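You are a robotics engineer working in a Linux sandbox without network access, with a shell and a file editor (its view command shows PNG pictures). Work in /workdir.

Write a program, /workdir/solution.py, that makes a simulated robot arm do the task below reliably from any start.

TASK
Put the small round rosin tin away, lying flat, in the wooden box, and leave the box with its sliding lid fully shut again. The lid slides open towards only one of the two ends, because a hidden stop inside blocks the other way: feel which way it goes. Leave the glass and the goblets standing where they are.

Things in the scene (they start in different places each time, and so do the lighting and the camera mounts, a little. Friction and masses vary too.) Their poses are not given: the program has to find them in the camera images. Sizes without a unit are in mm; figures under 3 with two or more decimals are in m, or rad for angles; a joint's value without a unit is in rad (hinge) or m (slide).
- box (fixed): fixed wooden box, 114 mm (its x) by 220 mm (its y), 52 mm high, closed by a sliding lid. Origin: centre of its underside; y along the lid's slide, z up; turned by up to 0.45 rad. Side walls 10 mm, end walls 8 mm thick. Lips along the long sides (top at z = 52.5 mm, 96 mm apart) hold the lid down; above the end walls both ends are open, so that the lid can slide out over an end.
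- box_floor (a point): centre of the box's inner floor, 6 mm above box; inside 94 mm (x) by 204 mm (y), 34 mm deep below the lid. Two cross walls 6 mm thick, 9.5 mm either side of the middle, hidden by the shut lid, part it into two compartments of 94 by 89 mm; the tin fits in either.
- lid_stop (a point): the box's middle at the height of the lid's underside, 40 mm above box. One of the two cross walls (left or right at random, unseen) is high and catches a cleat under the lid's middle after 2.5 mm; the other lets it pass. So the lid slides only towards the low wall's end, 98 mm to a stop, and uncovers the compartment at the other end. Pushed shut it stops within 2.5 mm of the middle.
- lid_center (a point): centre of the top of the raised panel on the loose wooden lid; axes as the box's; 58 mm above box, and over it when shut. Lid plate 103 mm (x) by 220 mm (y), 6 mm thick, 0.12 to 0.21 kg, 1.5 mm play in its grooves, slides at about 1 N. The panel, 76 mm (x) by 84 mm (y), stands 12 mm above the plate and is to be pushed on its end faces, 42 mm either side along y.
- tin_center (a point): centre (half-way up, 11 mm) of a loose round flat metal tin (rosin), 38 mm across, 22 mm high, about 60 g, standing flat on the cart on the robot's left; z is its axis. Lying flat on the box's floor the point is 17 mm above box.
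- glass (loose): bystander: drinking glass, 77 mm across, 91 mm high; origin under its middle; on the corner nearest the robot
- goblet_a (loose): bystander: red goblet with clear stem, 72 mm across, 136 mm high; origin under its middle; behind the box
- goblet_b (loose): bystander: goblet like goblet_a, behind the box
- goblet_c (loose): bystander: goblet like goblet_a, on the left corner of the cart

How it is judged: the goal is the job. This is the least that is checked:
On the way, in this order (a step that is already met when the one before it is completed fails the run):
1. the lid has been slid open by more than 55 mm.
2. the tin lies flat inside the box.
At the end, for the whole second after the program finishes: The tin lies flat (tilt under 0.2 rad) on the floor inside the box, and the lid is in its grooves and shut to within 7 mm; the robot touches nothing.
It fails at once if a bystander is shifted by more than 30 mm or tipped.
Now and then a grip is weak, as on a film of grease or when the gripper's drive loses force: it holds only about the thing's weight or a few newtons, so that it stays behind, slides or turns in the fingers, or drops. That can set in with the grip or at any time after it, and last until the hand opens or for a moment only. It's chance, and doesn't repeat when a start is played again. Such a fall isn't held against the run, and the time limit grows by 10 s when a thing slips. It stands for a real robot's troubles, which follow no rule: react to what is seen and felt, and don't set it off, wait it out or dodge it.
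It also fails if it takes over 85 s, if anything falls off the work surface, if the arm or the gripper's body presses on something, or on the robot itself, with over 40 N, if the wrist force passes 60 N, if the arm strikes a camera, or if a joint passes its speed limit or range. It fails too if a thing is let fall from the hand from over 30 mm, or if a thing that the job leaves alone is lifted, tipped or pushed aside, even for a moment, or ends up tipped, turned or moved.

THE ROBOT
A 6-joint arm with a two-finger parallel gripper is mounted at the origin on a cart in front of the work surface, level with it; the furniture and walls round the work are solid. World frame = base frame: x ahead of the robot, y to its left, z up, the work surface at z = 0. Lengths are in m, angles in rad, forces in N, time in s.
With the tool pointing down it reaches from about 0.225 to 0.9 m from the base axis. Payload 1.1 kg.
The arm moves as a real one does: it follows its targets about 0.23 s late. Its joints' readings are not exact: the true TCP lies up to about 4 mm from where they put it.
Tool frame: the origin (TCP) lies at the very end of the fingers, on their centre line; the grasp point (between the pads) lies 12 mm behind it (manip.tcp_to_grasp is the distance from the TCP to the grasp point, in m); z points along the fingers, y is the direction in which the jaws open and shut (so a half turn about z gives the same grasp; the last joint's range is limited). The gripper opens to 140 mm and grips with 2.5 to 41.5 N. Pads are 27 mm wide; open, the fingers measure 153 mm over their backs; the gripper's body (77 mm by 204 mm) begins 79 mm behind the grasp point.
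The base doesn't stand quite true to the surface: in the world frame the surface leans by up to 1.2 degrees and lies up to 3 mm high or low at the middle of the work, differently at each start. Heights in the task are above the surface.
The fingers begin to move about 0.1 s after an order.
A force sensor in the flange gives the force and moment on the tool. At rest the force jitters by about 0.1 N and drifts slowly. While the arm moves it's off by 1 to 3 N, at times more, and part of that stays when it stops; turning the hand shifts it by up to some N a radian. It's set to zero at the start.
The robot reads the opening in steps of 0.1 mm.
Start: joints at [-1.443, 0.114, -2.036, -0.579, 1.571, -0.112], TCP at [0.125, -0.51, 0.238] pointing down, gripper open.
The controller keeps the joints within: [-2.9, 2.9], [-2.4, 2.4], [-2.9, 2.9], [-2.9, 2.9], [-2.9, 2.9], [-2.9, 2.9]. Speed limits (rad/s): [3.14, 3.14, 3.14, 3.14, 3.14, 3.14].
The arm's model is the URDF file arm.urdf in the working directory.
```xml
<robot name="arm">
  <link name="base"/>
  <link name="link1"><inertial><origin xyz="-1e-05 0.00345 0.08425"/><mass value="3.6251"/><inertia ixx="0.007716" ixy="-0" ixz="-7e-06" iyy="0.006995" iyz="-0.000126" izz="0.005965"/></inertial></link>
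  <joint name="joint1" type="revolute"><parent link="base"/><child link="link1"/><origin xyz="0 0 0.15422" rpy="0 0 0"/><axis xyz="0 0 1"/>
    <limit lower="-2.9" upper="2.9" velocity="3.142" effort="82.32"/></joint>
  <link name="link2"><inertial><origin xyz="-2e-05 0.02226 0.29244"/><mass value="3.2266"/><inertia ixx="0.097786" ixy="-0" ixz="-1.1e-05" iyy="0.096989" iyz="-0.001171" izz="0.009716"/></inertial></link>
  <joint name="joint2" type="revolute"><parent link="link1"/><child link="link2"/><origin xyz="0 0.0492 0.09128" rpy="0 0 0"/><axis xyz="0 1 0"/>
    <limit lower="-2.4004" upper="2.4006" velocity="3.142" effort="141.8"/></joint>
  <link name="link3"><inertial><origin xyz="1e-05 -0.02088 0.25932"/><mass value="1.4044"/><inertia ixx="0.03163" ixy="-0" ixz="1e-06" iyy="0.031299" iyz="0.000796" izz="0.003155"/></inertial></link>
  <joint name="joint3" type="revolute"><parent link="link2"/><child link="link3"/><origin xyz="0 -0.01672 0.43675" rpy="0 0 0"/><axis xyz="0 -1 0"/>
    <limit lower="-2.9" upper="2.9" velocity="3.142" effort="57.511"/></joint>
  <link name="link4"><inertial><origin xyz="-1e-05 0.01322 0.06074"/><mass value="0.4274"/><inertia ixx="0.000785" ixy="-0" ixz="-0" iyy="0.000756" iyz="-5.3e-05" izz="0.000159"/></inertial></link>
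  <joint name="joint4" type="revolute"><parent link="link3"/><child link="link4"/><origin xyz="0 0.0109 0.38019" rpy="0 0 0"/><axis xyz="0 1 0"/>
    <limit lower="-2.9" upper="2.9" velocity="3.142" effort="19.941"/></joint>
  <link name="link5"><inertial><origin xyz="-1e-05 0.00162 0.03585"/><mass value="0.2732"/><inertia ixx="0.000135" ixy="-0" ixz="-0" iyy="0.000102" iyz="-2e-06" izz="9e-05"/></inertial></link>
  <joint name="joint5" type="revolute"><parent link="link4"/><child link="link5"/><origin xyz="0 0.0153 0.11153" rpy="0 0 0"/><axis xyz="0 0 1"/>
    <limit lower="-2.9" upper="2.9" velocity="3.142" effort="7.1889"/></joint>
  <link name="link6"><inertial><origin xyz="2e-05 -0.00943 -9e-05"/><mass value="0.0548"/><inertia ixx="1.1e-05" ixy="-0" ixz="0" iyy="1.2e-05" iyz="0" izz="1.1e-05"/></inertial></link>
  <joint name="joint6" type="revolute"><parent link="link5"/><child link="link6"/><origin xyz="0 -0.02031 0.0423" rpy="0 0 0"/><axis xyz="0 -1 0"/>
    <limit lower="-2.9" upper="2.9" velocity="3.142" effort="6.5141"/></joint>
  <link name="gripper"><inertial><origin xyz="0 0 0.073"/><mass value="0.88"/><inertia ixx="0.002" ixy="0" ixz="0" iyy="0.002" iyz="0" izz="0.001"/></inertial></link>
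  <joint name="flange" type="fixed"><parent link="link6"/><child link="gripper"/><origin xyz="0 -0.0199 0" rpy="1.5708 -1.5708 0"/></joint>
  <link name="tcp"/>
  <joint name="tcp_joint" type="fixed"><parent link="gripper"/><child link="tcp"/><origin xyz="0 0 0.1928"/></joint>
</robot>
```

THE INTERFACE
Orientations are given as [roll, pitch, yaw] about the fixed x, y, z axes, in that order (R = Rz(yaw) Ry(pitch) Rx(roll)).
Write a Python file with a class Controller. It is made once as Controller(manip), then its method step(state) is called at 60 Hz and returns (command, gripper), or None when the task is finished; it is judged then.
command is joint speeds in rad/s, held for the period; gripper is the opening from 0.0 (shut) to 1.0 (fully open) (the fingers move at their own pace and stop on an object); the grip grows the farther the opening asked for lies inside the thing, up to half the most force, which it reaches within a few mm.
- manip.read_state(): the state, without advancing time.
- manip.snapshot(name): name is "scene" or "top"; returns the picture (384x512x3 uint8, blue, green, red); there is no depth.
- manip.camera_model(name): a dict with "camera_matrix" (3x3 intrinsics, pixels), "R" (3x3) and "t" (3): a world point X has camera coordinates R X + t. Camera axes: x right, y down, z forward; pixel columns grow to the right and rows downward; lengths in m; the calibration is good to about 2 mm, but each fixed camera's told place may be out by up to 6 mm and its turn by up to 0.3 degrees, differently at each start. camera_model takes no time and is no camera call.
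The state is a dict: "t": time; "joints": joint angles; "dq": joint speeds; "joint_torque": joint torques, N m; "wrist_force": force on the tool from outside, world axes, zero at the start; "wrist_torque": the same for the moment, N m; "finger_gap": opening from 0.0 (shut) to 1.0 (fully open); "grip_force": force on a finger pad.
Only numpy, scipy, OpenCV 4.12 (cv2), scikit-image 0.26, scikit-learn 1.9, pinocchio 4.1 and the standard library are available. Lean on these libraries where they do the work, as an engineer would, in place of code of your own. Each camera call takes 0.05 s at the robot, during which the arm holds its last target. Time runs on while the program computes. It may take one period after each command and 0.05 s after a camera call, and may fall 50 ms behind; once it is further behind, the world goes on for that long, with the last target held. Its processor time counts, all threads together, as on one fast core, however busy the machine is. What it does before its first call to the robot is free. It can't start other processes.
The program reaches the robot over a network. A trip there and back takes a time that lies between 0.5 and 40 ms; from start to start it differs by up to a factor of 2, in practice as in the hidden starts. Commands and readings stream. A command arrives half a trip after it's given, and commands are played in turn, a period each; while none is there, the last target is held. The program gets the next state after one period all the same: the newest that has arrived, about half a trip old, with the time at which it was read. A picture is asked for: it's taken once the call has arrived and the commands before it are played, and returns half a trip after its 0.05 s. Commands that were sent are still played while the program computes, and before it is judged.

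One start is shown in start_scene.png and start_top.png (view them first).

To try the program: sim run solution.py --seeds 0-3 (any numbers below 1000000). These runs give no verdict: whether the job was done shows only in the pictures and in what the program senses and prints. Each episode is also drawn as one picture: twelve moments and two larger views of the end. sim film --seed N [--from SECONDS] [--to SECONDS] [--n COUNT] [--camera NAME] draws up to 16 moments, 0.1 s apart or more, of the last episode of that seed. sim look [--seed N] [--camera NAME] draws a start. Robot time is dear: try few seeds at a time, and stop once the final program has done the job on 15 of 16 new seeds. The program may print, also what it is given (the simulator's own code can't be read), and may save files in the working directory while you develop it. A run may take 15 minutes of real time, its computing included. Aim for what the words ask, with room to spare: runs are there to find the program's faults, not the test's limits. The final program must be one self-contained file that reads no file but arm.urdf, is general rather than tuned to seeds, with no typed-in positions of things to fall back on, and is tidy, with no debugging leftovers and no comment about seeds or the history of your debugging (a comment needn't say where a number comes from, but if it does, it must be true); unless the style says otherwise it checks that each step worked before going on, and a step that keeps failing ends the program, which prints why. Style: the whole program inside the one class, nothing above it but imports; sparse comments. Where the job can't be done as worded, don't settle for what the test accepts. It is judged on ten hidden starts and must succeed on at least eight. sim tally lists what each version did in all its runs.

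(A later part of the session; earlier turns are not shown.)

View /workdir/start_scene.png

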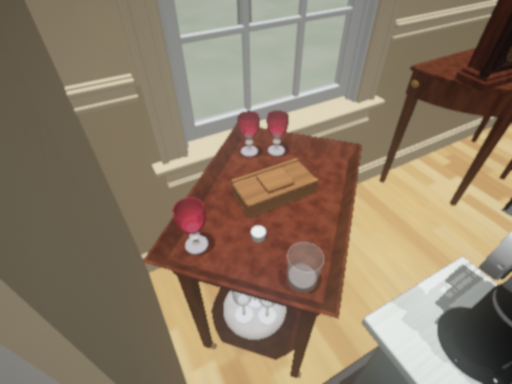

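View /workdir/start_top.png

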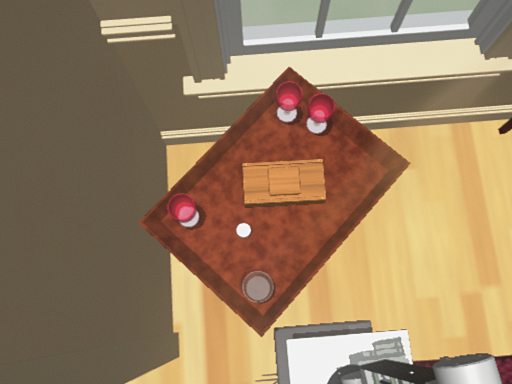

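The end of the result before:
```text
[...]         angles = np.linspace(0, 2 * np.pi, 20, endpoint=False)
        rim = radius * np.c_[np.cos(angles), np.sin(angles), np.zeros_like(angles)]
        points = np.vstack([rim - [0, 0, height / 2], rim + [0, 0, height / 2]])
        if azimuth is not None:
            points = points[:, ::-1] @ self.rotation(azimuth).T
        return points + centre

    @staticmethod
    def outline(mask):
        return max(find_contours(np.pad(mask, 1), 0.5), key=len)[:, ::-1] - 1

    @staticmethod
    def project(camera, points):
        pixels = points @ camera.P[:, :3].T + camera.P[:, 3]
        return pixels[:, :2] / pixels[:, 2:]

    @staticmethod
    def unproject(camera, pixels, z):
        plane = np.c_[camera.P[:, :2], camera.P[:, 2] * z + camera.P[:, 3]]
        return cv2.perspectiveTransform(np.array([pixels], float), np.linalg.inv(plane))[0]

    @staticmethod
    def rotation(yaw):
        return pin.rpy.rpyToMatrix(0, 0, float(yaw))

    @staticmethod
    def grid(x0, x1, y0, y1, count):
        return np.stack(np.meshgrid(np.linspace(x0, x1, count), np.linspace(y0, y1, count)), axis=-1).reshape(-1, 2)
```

```bash
cd /workdir; sim run solution.py --seeds 100-107 | grep -v printed
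```

```text
seed 100: ran (44.1 s, 0.07 s of it while the program computed)
  peaks (forces smoothed over 0.04 s; joint_speed as a share of its limit): {'wrist_N': 21.6, 'joint_speed': 0.44}
     14.4 s  the lid is open towards -1 y
     32.9 s  the tin lies flat in the box
     42.8 s  done: the tin lies in the box and the lid is shut
seed 101: ran (41.79 s, 0.05 s of it while the program computed)
  peaks (forces smoothed over 0.04 s; joint_speed as a share of its limit): {'wrist_N': 15.1, 'joint_speed': 0.44}
     11.4 s  the lid is open towards +1 y
     30.1 s  the tin lies flat in the box
     40.4 s  done: the tin lies in the box and the lid is shut
seed 102: ran (41.19 s, 0.06 s of it while the program computed)
  peaks (forces smoothed over 0.04 s; joint_speed as a share of its limit): {'wrist_N': 15.42, 'joint_speed': 0.46}
     11.5 s  the lid is open towards +1 y
     29.6 s  the tin lies flat in the box
     39.8 s  done: the tin lies in the box and the lid is shut
seed 103: ran (43.64 s, 0.06 s of it while the program computed)
  peaks (forces smoothed over 0.04 s; joint_speed as a share of its limit): {'wrist_N': 20.23, 'joint_speed': 0.45}
     14.3 s  the lid is open towards -1 y
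     32.6 s  the tin lies flat in the box
     42.3 s  done: the tin lies in the box and the lid is shut
seed 104: ran (44.42 s, 0.06 s of it while the program computed)
  peaks (forces smoothed over 0.04 s; joint_speed as a share of its limit): {'wrist_N': 14.83, 'joint_speed': 0.45}
     14.5 s  the lid is open towards -1 y
     33.2 s  the tin lies flat in the box
     43.1 s  done: the tin lies in the box and the lid is shut
seed 105: ran (40.99 s, 0.06 s of it while the program computed)
  peaks (forces smoothed over 0.04 s; joint_speed as a share of its limit): {'wrist_N': 14.14, 'joint_speed': 0.45}
     11.4 s  the lid is open towards +1 y
     29.3 s  the tin lies flat in the box
     39.6 s  done: the tin lies in the box and the lid is shut
seed 106: ran (44.81 s, 0.07 s of it while the program computed)
  peaks (forces smoothed over 0.04 s; joint_speed as a share of its limit): {'wrist_N': 13.51, 'joint_speed': 0.43}
     14.3 s  the lid is open towards -1 y
     33.5 s  the tin lies flat in the box
     43.5 s  done: the tin lies in the box and the lid is shut
seed 107: ran (41.43 s)
  peaks (forces smoothed over 0.04 s; joint_speed as a share of its limit): {'wrist_N': 16.55, 'joint_speed': 0.46}
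     11.8 s  the lid is open towards +1 y
     29.8 s  the tin lies flat in the box
     40.1 s  done: the tin lies in the box and the lid is shut
seed 100 drawn, picture: /workdir/pics/film_49_100.png
seed 101 drawn, picture: /workdir/pics/film_49_101.png
seed 102 drawn, picture: /workdir/pics/film_49_102.png
seed 103 drawn, picture: /workdir/pics/film_49_103.png
seed 104 drawn, picture: /workdir/pics/film_49_104.png
seed 105 drawn, picture: /workdir/pics/film_49_105.png
seed 106 drawn, picture: /workdir/pics/film_49_106.png
seed 107 drawn, picture: /workdir/pics/film_49_107.png
8 run
```

```bash
cd /workdir; sim run solution.py --seeds 108-115 | grep -v printed; sim tally | tail -3
python3 - <<'E'
import cv2,glob,numpy as np
T=[]
for s in range(100,116):
    im=cv2.imread(sorted(glob.glob('pics/film_*_%d.png'%s))[-1])
    end=im[675+60:675+400,140:500]
    mid=cv2.resize(im[450+50:450+200,70:230],(360,340),interpolation=cv2.INTER_CUBIC)
    T.append(cv2.resize(np.hstack([mid,end]),None,fx=.68,fy=.68,interpolation=cv2.INTER_AREA))
M=np.vstack([np.hstack(T[i:i+4]) for i in range(0,16,4)])
cv2.imwrite('pics/ends.png',cv2.convertScaleAbs(M,alpha=1.5))
E
```

View /workdir/pics/ends.png

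```text
seed 108: ran (42.18 s, 0.06 s of it while the program computed)
  peaks (forces smoothed over 0.04 s; joint_speed as a share of its limit): {'wrist_N': 13.59, 'joint_speed': 0.44}
     11.8 s  the lid is open towards +1 y
     30.5 s  the tin lies flat in the box
     40.8 s  done: the tin lies in the box and the lid is shut
seed 109: ran (43.68 s, 0.07 s of it while the program computed)
  peaks (forces smoothed over 0.04 s; joint_speed as a share of its limit): {'wrist_N': 14.59, 'joint_speed': 0.45}
     14.0 s  the lid is open towards -1 y
     32.5 s  the tin lies flat in the box
     42.3 s  done: the tin lies in the box and the lid is shut
seed 110: ran (46.25 s, 0.07 s of it while the program computed)
  peaks (forces smoothed over 0.04 s; joint_speed as a share of its limit): {'wrist_N': 13.98, 'joint_speed': 0.44}
     14.2 s  the lid is open towards -1 y
     25.6 s  no firm grip: 1.3 N at 37 mm
     35.0 s  the tin lies flat in the box
     44.9 s  done: the tin lies in the box and the lid is shut
seed 111: ran (43.96 s, 0.06 s of it while the program computed)
  peaks (forces smoothed over 0.04 s; joint_speed as a share of its limit): {'wrist_N': 19.82, 'joint_speed': 0.44}
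     14.0 s  the lid is open towards -1 y
     32.9 s  the tin lies flat in the box
     42.6 s  done: the tin lies in the box and the lid is shut
seed 112: ran (45.14 s, 0.05 s of it while the program computed)
  peaks (forces smoothed over 0.04 s; joint_speed as a share of its limit): {'wrist_N': 21.9, 'joint_speed': 0.46}
     14.3 s  the lid is open towards -1 y
     34.0 s  the tin lies flat in the box
     43.8 s  done: the tin lies in the box and the lid is shut
seed 113: ran (40.38 s, 0.06 s of it while the program computed)
  peaks (forces smoothed over 0.04 s; joint_speed as a share of its limit): {'wrist_N': 14.27, 'joint_speed': 0.44}
     11.4 s  the lid is open towards +1 y
     28.8 s  the tin lies flat in the box
     39.0 s  done: the tin lies in the box and the lid is shut
seed 114: ran (44.85 s, 0.07 s of it while the program computed)
  peaks (forces smoothed over 0.04 s; joint_speed as a share of its limit): {'wrist_N': 18.93, 'joint_speed': 0.44}
     14.1 s  the lid is open towards -1 y
     33.7 s  the tin lies flat in the box
     43.5 s  done: the tin lies in the box and the lid is shut
seed 115: ran (42.39 s)
  peaks (forces smoothed over 0.04 s; joint_speed as a share of its limit): {'wrist_N': 14.44, 'joint_speed': 0.45}
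     12.0 s  the lid is open towards +1 y
     30.7 s  the tin lies flat in the box
     41.0 s  done: the tin lies in the box and the lid is shut
seed 108 drawn, picture: /workdir/pics/film_57_108.png
seed 109 drawn, picture: /workdir/pics/film_57_109.png
seed 110 drawn, picture: /workdir/pics/film_57_110.png
seed 111 drawn, picture: /workdir/pics/film_57_111.png
seed 112 drawn, picture: /workdir/pics/film_57_112.png
seed 113 drawn, picture: /workdir/pics/film_57_113.png
seed 114 drawn, picture: /workdir/pics/film_57_114.png
seed 115 drawn, picture: /workdir/pics/film_57_115.png
8 run
version 8, dev.py: 6 runs, on seeds 9-14; peak wrist force 22 N, highest fall 0 mm, largest shift of a thing to be left alone 0 mm
version 9, dev.py: 4 runs, on seeds 5-6,8,15; peak wrist force 19 N, highest fall 21 mm, largest shift of a thing to be left alone 0 mm
version 10, solution.py as it stands: 16 runs, on seeds 100-115; peak wrist force 22 N, highest fall 0 mm, largest shift of a thing to be left alone 0 mm
```

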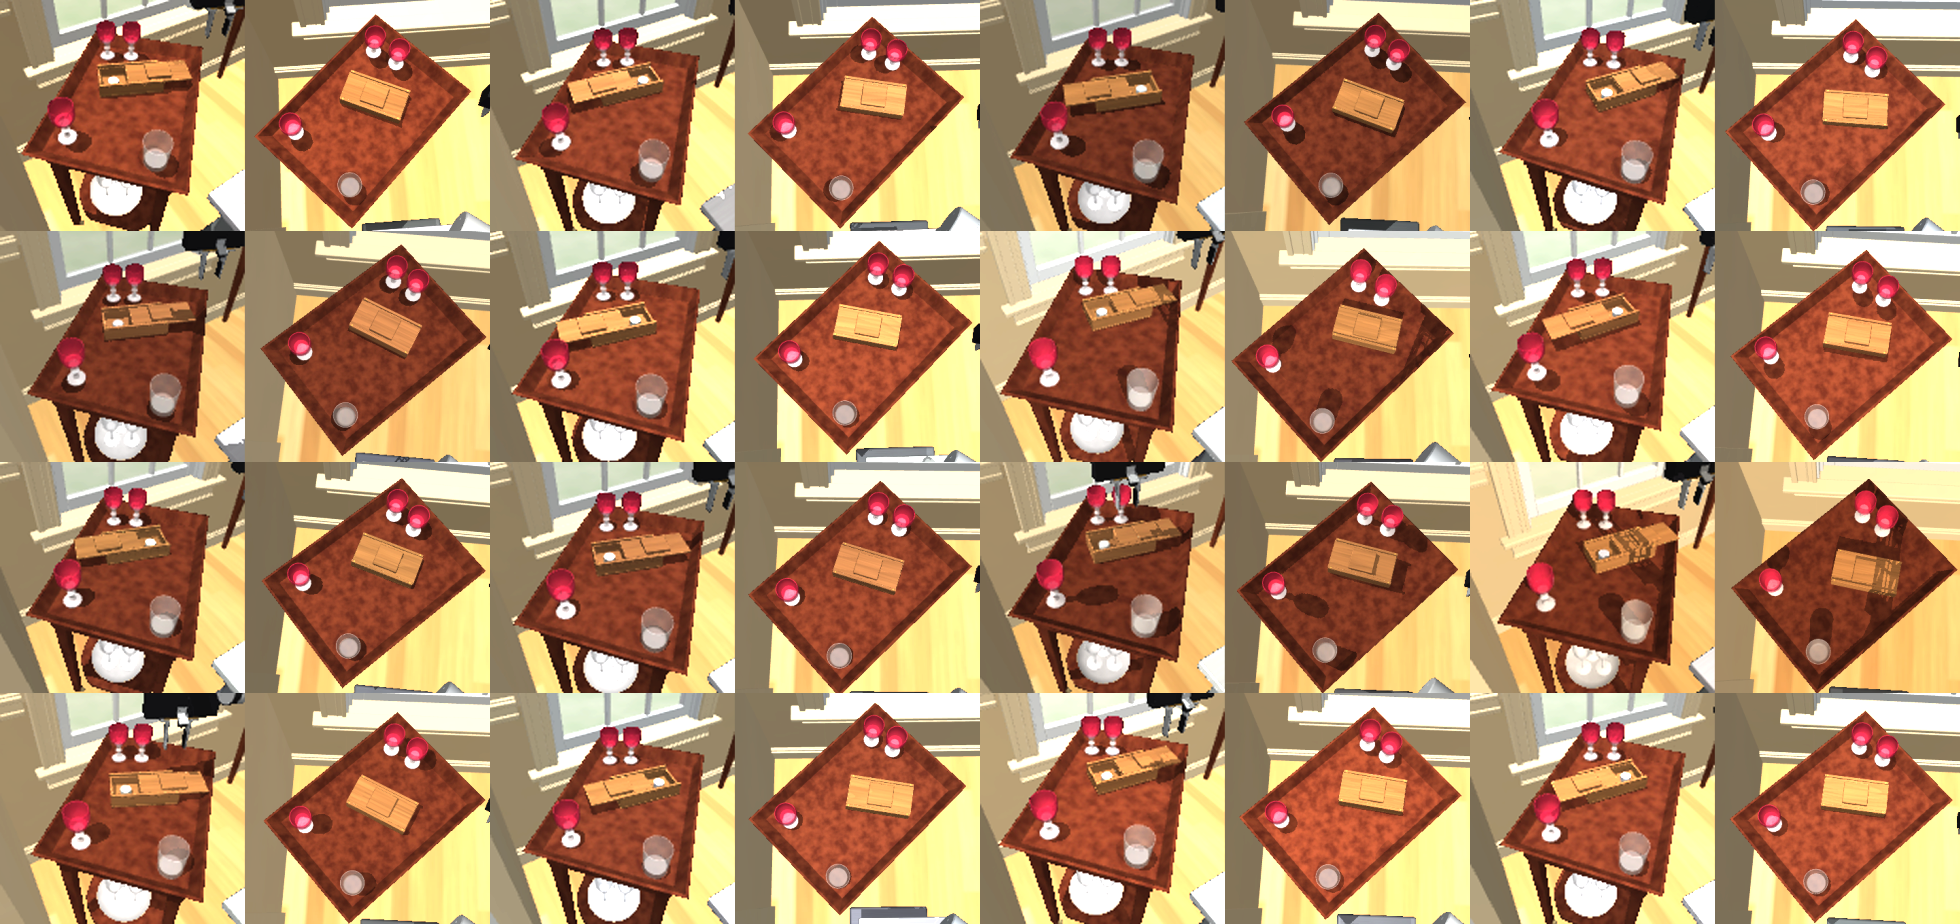

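```bash
cd /workdir; mkdir -p scratch; mv col.py dev.py devtail.py exp1.py grab.py inj.py inj2.py mont.py offline.py pl.py plot.py rect.py tri.py vis.py data scratch/; rm -rf __pycache__; ls; sim tally | tail -1
```

```text
arm.urdf
pics
scratch
solution.py
start_scene.png
start_top.png
version 10, solution.py as it stands: 16 runs, on seeds 100-115; peak wrist force 22 N, highest fall 0 mm, largest shift of a thing to be left alone 0 mm
```

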